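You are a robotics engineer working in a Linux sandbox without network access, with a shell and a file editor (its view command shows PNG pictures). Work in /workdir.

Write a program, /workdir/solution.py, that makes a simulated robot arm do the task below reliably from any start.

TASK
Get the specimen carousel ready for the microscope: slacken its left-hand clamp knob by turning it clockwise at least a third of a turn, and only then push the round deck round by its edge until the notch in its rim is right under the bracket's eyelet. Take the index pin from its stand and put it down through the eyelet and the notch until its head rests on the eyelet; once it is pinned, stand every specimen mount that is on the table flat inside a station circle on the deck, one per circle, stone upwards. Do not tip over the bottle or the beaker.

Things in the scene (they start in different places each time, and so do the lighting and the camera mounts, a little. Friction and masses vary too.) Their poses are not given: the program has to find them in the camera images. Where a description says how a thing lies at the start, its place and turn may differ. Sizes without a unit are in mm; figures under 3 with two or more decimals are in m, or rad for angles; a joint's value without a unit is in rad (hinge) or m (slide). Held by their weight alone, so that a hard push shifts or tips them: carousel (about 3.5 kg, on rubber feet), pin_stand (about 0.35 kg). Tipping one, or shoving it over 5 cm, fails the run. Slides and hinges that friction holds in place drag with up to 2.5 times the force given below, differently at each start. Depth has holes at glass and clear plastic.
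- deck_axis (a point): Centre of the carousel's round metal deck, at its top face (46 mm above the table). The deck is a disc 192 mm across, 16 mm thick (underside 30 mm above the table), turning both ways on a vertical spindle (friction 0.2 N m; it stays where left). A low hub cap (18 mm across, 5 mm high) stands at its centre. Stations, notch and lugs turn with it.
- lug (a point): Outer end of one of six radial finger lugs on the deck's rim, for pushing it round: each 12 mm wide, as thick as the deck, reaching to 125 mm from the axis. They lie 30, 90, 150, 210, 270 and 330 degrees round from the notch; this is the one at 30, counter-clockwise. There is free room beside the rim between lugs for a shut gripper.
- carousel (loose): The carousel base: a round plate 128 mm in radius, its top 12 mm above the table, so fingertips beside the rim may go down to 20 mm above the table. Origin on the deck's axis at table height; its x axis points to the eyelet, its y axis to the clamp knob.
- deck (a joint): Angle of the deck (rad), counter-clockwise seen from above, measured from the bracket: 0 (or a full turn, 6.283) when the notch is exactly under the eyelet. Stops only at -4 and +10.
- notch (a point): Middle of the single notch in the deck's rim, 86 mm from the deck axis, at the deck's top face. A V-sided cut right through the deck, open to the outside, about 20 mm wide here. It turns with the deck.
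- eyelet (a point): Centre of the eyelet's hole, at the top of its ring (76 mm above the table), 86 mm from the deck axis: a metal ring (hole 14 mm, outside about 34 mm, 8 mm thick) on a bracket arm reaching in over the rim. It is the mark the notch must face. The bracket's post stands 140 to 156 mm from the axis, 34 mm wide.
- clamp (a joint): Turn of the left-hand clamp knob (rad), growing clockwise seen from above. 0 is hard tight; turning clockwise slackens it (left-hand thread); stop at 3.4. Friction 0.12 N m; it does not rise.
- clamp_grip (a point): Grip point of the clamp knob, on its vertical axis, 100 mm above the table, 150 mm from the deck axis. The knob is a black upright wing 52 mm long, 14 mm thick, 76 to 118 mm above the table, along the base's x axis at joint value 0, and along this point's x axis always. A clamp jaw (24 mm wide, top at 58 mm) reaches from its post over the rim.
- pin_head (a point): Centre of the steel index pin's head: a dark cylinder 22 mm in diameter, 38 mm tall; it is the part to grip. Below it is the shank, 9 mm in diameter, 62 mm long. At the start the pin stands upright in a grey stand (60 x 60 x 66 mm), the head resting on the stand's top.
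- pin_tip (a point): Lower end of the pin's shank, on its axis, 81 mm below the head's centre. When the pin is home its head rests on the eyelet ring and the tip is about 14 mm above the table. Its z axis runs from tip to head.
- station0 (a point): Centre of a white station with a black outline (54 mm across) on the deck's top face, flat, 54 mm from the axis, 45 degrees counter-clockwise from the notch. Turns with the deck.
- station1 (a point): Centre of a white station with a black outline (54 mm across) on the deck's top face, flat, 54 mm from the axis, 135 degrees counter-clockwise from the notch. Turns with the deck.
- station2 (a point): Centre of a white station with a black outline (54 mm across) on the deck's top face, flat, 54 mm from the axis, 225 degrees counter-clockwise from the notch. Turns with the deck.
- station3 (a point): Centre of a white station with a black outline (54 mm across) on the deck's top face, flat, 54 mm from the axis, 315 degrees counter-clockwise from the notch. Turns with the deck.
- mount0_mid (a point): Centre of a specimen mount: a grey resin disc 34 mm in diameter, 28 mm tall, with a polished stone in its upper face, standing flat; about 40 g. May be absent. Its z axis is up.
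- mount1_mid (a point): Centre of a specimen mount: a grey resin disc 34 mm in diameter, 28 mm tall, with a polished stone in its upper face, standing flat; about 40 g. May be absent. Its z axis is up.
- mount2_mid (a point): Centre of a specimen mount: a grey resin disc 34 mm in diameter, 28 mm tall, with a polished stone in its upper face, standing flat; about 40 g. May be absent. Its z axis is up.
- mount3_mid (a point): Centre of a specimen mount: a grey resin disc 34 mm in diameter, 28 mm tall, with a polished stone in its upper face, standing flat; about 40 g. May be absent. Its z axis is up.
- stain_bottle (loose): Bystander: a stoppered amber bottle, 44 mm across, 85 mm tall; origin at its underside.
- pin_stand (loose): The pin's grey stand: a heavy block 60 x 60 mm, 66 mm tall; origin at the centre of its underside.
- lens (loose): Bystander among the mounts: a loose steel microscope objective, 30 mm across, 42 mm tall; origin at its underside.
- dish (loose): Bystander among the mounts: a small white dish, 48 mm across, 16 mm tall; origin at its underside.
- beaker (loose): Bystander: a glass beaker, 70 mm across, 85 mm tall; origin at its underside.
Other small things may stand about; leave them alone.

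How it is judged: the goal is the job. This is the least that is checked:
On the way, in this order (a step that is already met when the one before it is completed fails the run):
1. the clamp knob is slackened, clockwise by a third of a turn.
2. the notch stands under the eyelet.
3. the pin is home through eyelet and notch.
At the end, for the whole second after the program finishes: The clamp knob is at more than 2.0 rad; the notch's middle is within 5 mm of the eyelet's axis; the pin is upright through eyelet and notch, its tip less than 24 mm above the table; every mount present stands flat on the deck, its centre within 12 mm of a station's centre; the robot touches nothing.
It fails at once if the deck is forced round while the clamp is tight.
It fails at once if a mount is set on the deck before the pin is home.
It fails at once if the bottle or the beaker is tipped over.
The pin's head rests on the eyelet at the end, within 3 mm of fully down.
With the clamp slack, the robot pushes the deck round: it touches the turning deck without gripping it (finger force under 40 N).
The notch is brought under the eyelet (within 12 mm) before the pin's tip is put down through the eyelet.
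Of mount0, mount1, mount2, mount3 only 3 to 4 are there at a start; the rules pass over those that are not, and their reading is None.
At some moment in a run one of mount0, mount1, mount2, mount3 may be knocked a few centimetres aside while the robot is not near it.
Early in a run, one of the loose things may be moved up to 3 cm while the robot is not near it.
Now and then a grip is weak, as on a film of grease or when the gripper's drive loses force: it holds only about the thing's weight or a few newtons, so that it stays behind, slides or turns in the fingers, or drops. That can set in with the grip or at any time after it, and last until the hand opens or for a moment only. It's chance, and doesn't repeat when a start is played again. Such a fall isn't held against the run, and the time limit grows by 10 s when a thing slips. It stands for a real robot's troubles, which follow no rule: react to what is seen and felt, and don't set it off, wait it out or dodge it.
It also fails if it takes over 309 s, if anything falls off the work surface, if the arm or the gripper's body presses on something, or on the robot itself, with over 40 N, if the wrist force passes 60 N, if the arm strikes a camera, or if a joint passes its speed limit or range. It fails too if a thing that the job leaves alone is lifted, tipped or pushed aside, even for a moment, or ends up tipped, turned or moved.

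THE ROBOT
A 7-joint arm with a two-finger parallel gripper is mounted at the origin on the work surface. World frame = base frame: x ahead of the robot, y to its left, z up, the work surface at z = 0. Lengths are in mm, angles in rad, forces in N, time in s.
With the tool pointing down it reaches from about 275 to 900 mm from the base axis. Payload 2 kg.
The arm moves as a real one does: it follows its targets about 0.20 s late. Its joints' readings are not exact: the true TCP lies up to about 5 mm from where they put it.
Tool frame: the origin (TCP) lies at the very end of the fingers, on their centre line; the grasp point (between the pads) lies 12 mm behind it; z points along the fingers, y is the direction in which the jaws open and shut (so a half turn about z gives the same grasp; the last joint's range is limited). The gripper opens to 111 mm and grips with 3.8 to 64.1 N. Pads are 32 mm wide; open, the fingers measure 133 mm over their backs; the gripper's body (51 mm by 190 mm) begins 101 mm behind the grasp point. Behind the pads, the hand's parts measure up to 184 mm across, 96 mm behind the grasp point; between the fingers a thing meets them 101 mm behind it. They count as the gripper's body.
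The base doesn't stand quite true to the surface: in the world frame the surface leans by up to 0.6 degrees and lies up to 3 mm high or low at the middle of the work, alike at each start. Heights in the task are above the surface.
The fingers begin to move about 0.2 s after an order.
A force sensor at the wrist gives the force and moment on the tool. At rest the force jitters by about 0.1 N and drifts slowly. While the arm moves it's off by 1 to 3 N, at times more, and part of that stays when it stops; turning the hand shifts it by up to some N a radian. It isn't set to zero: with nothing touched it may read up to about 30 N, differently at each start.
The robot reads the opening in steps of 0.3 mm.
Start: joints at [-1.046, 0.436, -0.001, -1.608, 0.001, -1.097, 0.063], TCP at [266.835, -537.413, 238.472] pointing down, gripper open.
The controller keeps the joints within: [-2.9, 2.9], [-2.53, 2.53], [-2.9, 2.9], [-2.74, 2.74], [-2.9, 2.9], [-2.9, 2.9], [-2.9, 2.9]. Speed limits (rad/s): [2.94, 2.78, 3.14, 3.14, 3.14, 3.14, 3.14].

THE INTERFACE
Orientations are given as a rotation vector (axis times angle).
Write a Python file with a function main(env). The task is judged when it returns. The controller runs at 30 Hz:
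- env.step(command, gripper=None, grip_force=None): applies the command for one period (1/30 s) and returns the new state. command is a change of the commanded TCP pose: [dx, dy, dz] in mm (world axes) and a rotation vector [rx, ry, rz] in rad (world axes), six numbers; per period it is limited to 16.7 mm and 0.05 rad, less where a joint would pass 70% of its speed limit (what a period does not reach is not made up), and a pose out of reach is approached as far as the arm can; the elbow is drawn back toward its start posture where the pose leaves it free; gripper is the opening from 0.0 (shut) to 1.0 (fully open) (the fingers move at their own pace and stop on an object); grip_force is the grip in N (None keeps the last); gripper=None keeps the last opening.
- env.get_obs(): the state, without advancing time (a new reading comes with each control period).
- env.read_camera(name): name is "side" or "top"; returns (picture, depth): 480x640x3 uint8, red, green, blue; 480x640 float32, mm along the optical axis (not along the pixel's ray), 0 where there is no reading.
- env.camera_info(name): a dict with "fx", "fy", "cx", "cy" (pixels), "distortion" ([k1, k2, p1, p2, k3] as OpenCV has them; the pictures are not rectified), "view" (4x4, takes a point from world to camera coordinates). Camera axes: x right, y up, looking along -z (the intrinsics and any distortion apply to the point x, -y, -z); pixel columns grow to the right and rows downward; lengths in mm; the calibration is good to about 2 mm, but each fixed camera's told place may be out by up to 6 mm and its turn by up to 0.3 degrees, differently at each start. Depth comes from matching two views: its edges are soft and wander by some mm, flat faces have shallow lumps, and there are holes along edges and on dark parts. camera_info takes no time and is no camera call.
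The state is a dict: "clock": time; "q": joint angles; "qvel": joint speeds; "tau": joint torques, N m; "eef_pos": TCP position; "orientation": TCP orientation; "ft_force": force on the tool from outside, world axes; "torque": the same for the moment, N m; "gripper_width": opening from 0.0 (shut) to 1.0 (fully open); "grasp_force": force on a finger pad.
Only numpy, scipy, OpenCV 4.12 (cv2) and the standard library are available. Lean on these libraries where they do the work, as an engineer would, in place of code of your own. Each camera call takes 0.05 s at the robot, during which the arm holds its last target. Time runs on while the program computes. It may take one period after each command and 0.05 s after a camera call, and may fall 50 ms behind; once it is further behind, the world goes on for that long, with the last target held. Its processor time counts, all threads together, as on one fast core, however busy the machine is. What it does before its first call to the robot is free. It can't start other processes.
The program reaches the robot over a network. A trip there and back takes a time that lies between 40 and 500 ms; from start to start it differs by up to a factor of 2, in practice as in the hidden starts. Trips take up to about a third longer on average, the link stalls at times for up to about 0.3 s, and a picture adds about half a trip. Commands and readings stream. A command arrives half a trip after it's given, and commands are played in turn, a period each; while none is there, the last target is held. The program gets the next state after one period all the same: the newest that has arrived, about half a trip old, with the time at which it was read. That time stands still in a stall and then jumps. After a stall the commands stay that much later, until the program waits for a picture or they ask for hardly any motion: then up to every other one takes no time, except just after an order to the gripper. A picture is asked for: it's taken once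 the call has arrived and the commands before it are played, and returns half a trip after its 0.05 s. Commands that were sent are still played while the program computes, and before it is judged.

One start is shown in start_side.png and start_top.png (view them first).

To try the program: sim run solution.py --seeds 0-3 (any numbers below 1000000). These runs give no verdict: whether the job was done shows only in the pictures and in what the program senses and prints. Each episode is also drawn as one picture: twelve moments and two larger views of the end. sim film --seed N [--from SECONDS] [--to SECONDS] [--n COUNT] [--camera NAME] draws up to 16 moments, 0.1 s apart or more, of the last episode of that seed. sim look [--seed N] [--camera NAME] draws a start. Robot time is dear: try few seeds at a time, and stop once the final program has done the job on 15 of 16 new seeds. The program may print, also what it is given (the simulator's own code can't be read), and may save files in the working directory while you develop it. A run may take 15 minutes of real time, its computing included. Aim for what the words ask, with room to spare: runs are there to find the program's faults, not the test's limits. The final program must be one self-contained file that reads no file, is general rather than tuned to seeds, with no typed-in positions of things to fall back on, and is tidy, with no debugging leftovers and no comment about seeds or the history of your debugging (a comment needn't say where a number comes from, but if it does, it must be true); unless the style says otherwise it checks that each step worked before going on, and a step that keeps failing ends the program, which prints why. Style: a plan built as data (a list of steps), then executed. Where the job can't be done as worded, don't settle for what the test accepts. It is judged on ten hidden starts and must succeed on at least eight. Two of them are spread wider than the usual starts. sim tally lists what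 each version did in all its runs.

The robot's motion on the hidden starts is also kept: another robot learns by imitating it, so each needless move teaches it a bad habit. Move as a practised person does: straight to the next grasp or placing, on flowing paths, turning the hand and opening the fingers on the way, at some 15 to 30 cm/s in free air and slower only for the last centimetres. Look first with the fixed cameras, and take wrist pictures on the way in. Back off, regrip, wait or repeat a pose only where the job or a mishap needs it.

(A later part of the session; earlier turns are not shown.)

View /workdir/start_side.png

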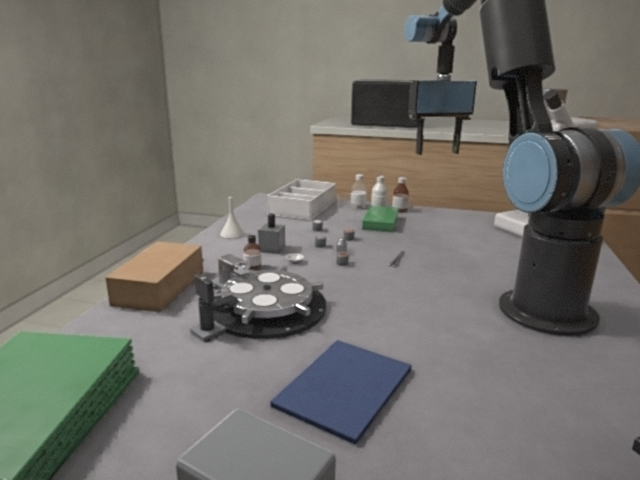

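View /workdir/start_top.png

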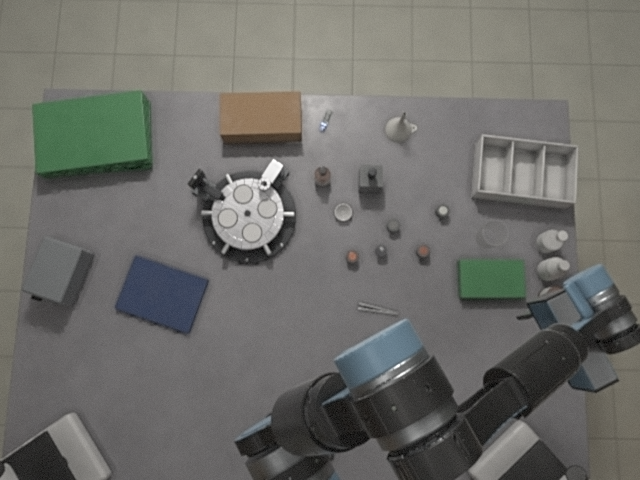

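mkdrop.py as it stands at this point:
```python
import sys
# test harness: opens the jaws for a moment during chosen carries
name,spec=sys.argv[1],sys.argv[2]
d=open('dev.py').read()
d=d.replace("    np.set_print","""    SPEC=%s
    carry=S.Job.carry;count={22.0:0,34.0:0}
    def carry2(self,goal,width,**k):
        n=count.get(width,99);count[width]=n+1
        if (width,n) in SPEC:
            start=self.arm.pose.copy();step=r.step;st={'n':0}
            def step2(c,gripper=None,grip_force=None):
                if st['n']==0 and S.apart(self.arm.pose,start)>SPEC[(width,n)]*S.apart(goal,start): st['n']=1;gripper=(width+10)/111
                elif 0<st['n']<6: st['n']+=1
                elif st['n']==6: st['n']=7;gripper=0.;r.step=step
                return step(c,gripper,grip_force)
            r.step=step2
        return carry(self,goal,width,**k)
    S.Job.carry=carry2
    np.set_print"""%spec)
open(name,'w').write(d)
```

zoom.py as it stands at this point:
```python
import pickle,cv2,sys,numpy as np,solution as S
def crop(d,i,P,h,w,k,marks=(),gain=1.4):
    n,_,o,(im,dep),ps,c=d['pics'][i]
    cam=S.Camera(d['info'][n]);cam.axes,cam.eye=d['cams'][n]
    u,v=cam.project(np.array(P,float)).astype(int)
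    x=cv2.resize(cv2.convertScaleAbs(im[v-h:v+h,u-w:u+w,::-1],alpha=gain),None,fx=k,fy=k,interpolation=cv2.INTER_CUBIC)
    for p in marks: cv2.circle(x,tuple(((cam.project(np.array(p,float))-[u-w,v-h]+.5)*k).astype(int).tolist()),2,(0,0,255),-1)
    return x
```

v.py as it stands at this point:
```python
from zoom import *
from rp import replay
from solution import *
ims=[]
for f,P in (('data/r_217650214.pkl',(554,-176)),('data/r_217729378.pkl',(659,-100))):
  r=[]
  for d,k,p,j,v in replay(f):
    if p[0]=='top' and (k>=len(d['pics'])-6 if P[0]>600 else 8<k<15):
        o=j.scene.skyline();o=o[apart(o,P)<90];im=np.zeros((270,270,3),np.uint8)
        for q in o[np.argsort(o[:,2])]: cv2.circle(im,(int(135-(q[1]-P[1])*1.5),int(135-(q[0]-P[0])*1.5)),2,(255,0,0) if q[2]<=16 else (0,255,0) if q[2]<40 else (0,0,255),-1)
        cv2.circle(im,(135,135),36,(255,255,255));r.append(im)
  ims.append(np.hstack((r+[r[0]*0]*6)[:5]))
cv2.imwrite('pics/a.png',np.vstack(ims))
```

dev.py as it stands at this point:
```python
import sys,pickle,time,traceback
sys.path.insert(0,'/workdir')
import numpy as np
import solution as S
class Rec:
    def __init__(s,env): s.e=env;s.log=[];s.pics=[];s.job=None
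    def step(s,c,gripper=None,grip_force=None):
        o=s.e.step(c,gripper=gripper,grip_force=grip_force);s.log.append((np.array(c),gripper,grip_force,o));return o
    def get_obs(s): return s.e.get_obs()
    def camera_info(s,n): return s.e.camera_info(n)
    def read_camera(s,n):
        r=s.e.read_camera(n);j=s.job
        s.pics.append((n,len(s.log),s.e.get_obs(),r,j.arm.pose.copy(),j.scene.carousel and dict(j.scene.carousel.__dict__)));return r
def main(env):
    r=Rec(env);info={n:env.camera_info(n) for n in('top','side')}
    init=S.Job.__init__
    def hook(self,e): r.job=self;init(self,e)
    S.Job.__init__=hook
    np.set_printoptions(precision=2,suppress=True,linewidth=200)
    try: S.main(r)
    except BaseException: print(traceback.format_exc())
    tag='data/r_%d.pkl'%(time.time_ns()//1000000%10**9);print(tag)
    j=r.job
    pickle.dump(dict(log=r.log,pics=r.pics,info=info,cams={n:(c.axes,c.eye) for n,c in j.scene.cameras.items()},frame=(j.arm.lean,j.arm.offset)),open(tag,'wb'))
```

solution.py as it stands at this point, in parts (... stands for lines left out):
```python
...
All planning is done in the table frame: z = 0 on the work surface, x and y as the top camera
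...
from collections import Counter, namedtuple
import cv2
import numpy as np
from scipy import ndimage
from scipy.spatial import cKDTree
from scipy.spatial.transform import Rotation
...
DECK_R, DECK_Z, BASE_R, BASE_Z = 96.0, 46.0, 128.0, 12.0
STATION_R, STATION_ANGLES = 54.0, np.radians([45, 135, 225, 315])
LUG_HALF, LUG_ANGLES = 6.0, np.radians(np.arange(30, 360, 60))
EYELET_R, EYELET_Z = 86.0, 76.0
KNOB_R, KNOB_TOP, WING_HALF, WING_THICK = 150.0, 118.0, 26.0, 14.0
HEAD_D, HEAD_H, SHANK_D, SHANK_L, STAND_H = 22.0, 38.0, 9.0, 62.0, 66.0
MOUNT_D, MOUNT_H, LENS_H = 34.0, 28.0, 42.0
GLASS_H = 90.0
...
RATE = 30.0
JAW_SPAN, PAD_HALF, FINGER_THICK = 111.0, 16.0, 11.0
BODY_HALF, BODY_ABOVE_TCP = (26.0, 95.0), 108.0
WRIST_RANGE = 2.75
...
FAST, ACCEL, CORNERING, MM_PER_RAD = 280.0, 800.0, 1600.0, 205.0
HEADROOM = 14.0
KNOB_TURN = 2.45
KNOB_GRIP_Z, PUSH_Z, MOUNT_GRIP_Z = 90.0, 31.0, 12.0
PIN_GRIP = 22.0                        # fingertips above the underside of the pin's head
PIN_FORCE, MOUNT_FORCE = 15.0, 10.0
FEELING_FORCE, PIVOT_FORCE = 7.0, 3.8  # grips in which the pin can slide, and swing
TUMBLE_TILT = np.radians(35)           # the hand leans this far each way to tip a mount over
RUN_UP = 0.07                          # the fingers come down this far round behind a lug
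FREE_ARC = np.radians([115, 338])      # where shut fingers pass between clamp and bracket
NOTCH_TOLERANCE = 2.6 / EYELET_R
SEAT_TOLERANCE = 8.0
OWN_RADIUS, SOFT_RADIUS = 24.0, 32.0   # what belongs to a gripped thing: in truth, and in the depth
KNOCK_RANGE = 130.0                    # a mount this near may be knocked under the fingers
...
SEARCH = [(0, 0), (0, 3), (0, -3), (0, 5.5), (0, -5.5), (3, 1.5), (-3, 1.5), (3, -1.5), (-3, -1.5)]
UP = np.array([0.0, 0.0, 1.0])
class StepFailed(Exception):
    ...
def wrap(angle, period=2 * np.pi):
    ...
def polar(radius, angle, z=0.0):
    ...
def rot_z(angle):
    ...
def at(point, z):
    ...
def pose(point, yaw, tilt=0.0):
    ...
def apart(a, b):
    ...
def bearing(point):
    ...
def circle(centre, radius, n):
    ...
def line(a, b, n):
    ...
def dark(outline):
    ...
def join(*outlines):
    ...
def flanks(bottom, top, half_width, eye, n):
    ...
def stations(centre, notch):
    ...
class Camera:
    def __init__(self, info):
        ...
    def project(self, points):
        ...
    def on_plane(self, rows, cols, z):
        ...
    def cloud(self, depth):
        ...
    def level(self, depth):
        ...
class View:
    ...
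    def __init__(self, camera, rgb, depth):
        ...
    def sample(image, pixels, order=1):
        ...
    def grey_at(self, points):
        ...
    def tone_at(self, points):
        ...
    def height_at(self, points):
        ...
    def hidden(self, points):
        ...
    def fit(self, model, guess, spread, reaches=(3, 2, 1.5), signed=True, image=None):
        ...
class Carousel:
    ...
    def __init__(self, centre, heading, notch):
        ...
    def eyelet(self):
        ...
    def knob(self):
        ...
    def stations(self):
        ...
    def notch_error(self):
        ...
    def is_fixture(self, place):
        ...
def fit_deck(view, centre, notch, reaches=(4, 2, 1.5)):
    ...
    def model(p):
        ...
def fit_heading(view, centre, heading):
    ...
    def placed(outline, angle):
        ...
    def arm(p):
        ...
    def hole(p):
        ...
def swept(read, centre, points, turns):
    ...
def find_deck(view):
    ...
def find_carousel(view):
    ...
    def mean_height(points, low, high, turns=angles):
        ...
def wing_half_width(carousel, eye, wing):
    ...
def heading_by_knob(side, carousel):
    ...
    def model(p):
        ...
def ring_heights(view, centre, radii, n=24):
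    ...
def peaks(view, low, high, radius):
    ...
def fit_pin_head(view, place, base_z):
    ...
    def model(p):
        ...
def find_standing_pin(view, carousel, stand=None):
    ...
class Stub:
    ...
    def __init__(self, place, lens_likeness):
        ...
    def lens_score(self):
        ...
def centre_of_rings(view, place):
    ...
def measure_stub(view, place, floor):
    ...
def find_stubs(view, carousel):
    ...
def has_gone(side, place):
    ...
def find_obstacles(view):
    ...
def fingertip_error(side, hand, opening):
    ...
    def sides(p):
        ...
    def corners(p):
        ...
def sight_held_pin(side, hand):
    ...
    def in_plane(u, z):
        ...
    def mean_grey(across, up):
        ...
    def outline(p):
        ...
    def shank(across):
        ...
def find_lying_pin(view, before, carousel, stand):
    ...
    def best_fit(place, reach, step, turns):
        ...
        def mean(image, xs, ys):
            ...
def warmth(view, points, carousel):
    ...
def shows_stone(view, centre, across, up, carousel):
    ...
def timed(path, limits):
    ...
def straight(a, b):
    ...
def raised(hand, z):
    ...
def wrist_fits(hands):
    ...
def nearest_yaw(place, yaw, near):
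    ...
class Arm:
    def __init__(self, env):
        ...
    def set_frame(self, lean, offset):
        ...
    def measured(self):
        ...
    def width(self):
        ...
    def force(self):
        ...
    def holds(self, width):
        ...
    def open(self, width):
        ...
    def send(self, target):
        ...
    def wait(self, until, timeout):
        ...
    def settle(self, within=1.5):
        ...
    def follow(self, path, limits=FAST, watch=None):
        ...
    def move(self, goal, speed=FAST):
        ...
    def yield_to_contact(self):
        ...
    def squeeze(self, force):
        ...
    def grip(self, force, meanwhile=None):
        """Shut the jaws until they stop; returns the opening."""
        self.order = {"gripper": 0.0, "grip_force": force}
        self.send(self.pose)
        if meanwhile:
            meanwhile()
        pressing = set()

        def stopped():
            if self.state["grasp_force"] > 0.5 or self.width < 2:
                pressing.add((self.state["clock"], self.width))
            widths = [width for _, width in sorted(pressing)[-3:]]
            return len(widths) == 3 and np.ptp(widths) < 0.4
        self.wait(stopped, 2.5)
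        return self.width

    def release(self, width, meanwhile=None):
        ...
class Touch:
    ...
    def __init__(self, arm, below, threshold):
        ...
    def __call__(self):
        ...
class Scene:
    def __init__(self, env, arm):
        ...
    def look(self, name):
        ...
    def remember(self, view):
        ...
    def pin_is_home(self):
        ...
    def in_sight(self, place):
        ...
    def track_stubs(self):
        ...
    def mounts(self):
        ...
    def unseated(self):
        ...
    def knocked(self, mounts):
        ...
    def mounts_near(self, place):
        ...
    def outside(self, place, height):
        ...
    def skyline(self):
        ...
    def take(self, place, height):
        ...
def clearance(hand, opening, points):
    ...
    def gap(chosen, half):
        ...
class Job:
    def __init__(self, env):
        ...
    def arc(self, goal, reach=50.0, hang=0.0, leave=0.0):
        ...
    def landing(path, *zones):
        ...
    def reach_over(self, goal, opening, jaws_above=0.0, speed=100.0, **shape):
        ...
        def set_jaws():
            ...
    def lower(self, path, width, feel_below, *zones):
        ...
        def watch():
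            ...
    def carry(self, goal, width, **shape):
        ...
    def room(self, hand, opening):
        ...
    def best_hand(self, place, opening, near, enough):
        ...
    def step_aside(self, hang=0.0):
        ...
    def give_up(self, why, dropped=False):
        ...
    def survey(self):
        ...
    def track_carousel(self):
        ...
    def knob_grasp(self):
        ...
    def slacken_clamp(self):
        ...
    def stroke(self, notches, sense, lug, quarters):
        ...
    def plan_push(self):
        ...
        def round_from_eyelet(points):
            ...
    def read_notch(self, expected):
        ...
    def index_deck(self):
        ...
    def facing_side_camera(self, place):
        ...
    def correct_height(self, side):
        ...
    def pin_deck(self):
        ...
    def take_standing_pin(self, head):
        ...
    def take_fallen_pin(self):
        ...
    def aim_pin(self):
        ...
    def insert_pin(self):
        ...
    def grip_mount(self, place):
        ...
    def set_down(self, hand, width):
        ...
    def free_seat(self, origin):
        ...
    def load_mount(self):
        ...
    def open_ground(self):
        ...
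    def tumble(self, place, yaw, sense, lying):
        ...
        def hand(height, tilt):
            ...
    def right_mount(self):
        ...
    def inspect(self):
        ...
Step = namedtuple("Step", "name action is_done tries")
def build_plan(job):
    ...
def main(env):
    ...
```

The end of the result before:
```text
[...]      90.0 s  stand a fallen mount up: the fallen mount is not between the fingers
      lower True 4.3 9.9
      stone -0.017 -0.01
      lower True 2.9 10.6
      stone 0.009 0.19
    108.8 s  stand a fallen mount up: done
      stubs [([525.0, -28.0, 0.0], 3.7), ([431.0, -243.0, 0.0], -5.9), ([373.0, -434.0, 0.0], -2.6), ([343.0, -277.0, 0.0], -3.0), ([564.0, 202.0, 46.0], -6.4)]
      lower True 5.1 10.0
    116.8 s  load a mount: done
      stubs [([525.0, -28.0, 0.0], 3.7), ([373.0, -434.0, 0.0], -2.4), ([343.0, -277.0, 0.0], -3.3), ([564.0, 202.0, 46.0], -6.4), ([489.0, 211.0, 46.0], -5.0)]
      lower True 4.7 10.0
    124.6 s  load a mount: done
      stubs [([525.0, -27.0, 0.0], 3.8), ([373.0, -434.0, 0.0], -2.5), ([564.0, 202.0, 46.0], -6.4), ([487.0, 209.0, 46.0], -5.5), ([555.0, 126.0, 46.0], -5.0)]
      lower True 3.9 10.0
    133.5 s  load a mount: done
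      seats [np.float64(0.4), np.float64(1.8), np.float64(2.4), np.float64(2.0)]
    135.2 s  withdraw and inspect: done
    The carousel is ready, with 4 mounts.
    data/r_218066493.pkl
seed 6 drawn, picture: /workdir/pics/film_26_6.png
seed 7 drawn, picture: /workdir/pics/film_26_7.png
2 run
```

```bash
cd /workdir; rm data/r_218132041.pkl data/r_218066493.pkl; sim film --seed 6 --from 35 --to 47 --n 16 --camera side;  sim film --seed 7 --from 54 --to 67 --n 16 --camera side
```

```text
picture: /workdir/pics/part_3_6.png
picture: /workdir/pics/part_4_7.png
```

View /workdir/pics/part_3_6.png

View /workdir/pics/part_4_7.png

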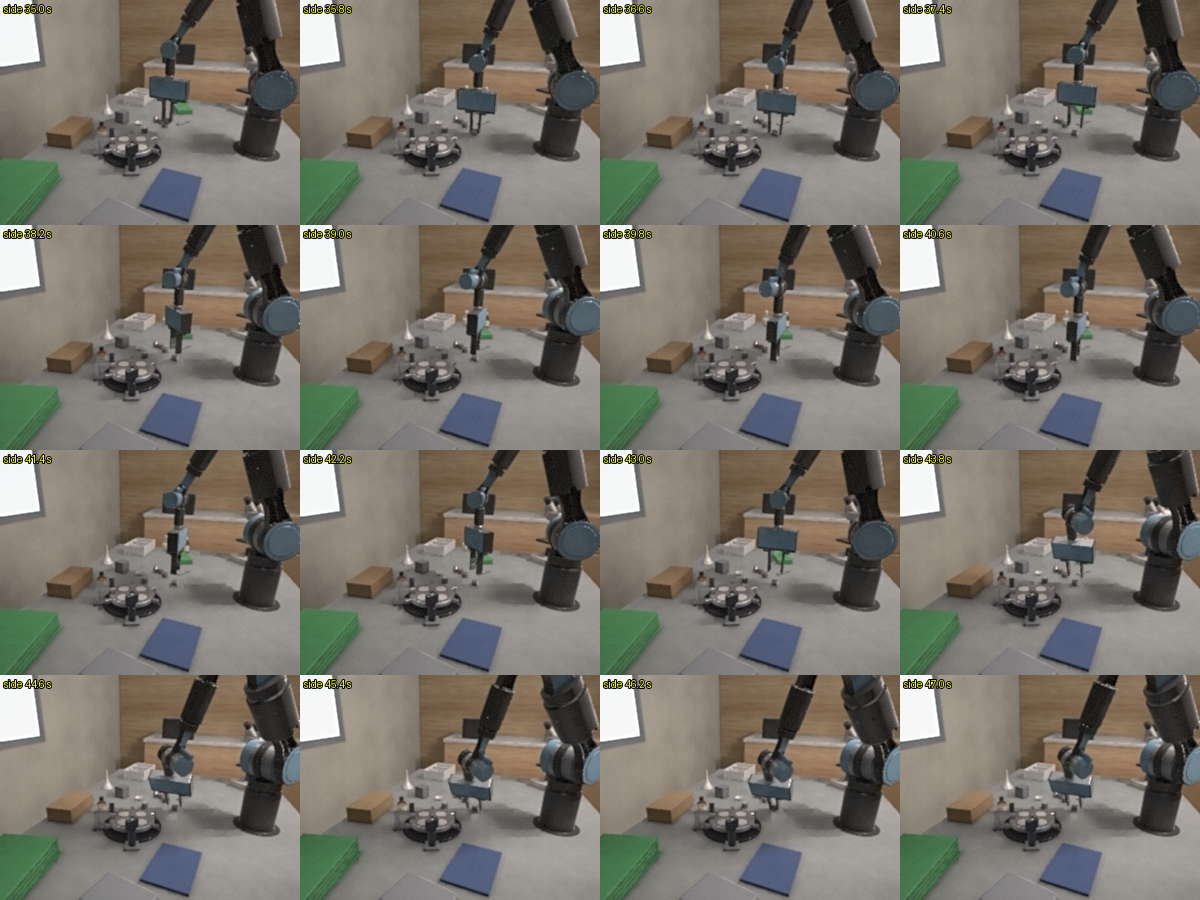

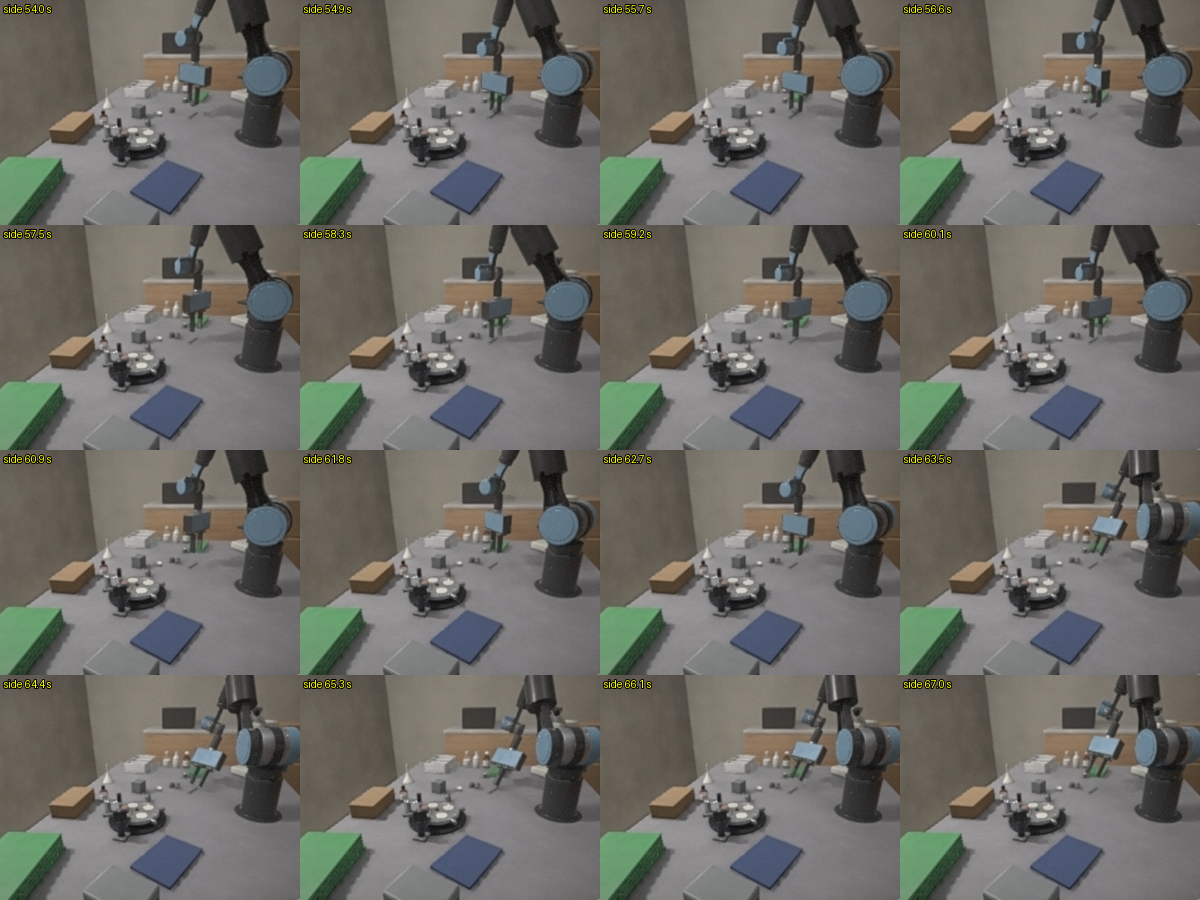

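```bash
cd /workdir; sed -i 's/s.pics.append((n,len(s.log),s.e.get_obs(),r,/len(s.pics)<40 and s.pics.append((n,len(s.log),s.e.get_obs(),r,/' dev.py
python3 - <<'E'
s=open('solution.py').read()
s=s.replace('''        self.wait(stopped, 2.5)
''','''        self.wait(stopped, 2.5)
        print("  grip", round(self.width, 1), (self.measured - self.pose).round(1))
''')
open('solution.py','w').write(s)
E
python3 mkdrop.py drop1.py '{(34.0,0):.15}'; sed -i 's/    try: S.main(r)/    rm=S.Job.right_mount\n    def rm2(self):\n        rm(self);raise SystemExit\n    S.Job.right_mount=rm2\n    try: S.main(r)/' drop1.py; sim run drop1.py --seeds 6 | grep -v "^ *[~^]"
```

```text
seed 6: ran (52.71 s, 0.62 s of it while the program computed)
  peaks (forces smoothed over 0.04 s; joint_speed as a share of its limit): {'wrist_N': 25.14, 'joint_speed': 0.6}
  printed:
      0.5 s  survey the table: done
      grip 13.9 [-0.  -1.3  0.4 -0.   0. ]
      calib [ 4.27 -0.85] 0.07 2.421815495522503
      9.6 s  slacken the clamp: done
      push 60.22667109363875 (1, np.float64(3.6651914291880923), np.int64(-5))
      notch top -0.34 0.6517857142857143 [0.14 0.02 0.  ]
     13.5 s  push the notch under the eyelet: done
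      grip 21.4 [-0.  -0.1  0.4  0.   0. ]
      finger 0.6 half 14.0 higher -3.3 q 1.00 1.00
      head u -2.5 z -19.2 score 0.97 tilt 0.0 best 2.0 ev 0.210 0.209
      lower False 0.8 7.0
      pin stop (0, 0) [ 0.1 -0.1 -5.2 -0.   0. ]
     25.2 s  pin the deck: done
      stubs [([602.0, -3.0, 0.0], -2.7), ([533.0, -42.0, 0.0], -2.2), ([511.0, -201.0, 0.0], 2.8), ([478.0, -193.0, 0.0], -6.6), ([444.0, -144.0, 0.0], -5.8)]
      grip 33.6 [ 0.1 -0.   0.7 -0.   0. ]
      stone -0.054 0.16
     31.9 s  load a mount: it slipped out of the fingers
      grip 28.2 [ 0.2 -0.1  0.7  0.   0. ]
      lower True 3.1 10.0
      stone -0.033 0.15
      grip 32.9 [-0.  -0.1  0.4 -0.   0. ]
      lower False 0.5 10.0
      stone -0.053 0.06
    Traceback (most recent call last):
      File "/workdir/drop1.py", line 38, in main
        try: S.main(r)
      File "/workdir/solution.py", line 1466, in main
        step.action()
      File "/workdir/drop1.py", line 36, in rm2
        rm(self);raise SystemExit
    SystemExit
    
    data/r_218288431.pkl
seed 6 drawn, picture: /workdir/pics/film_27_6.png
1 run
```

```bash
cd /workdir; cat > v.py <<'E'
from zoom import *
d=pickle.load(open('data/r_218288431.pkl','rb'));ps=d['pics']
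i=[k for k,p in enumerate(ps) if p[0]=='side'][-1];h=ps[i][4];print(h)
t=S.polar(1.,h[3]);t*=np.sign(t[1]);f=S.at(h,17)+14*t;a=np.cross(t,S.UP)
cv2.imwrite('pics/a.png',np.hstack([crop(d,i,f,22,22,14,[f+17*(np.cos(k)*a+np.sin(k)*S.UP) for k in np.arange(8)*np.pi/4]),crop(d,len(ps)-1,f,22,22,14)]))
E
python3 v.py
```

View /workdir/pics/a.png

```text
[374.22694614 -65.98630751  75.           1.3962634    0.        ]
```

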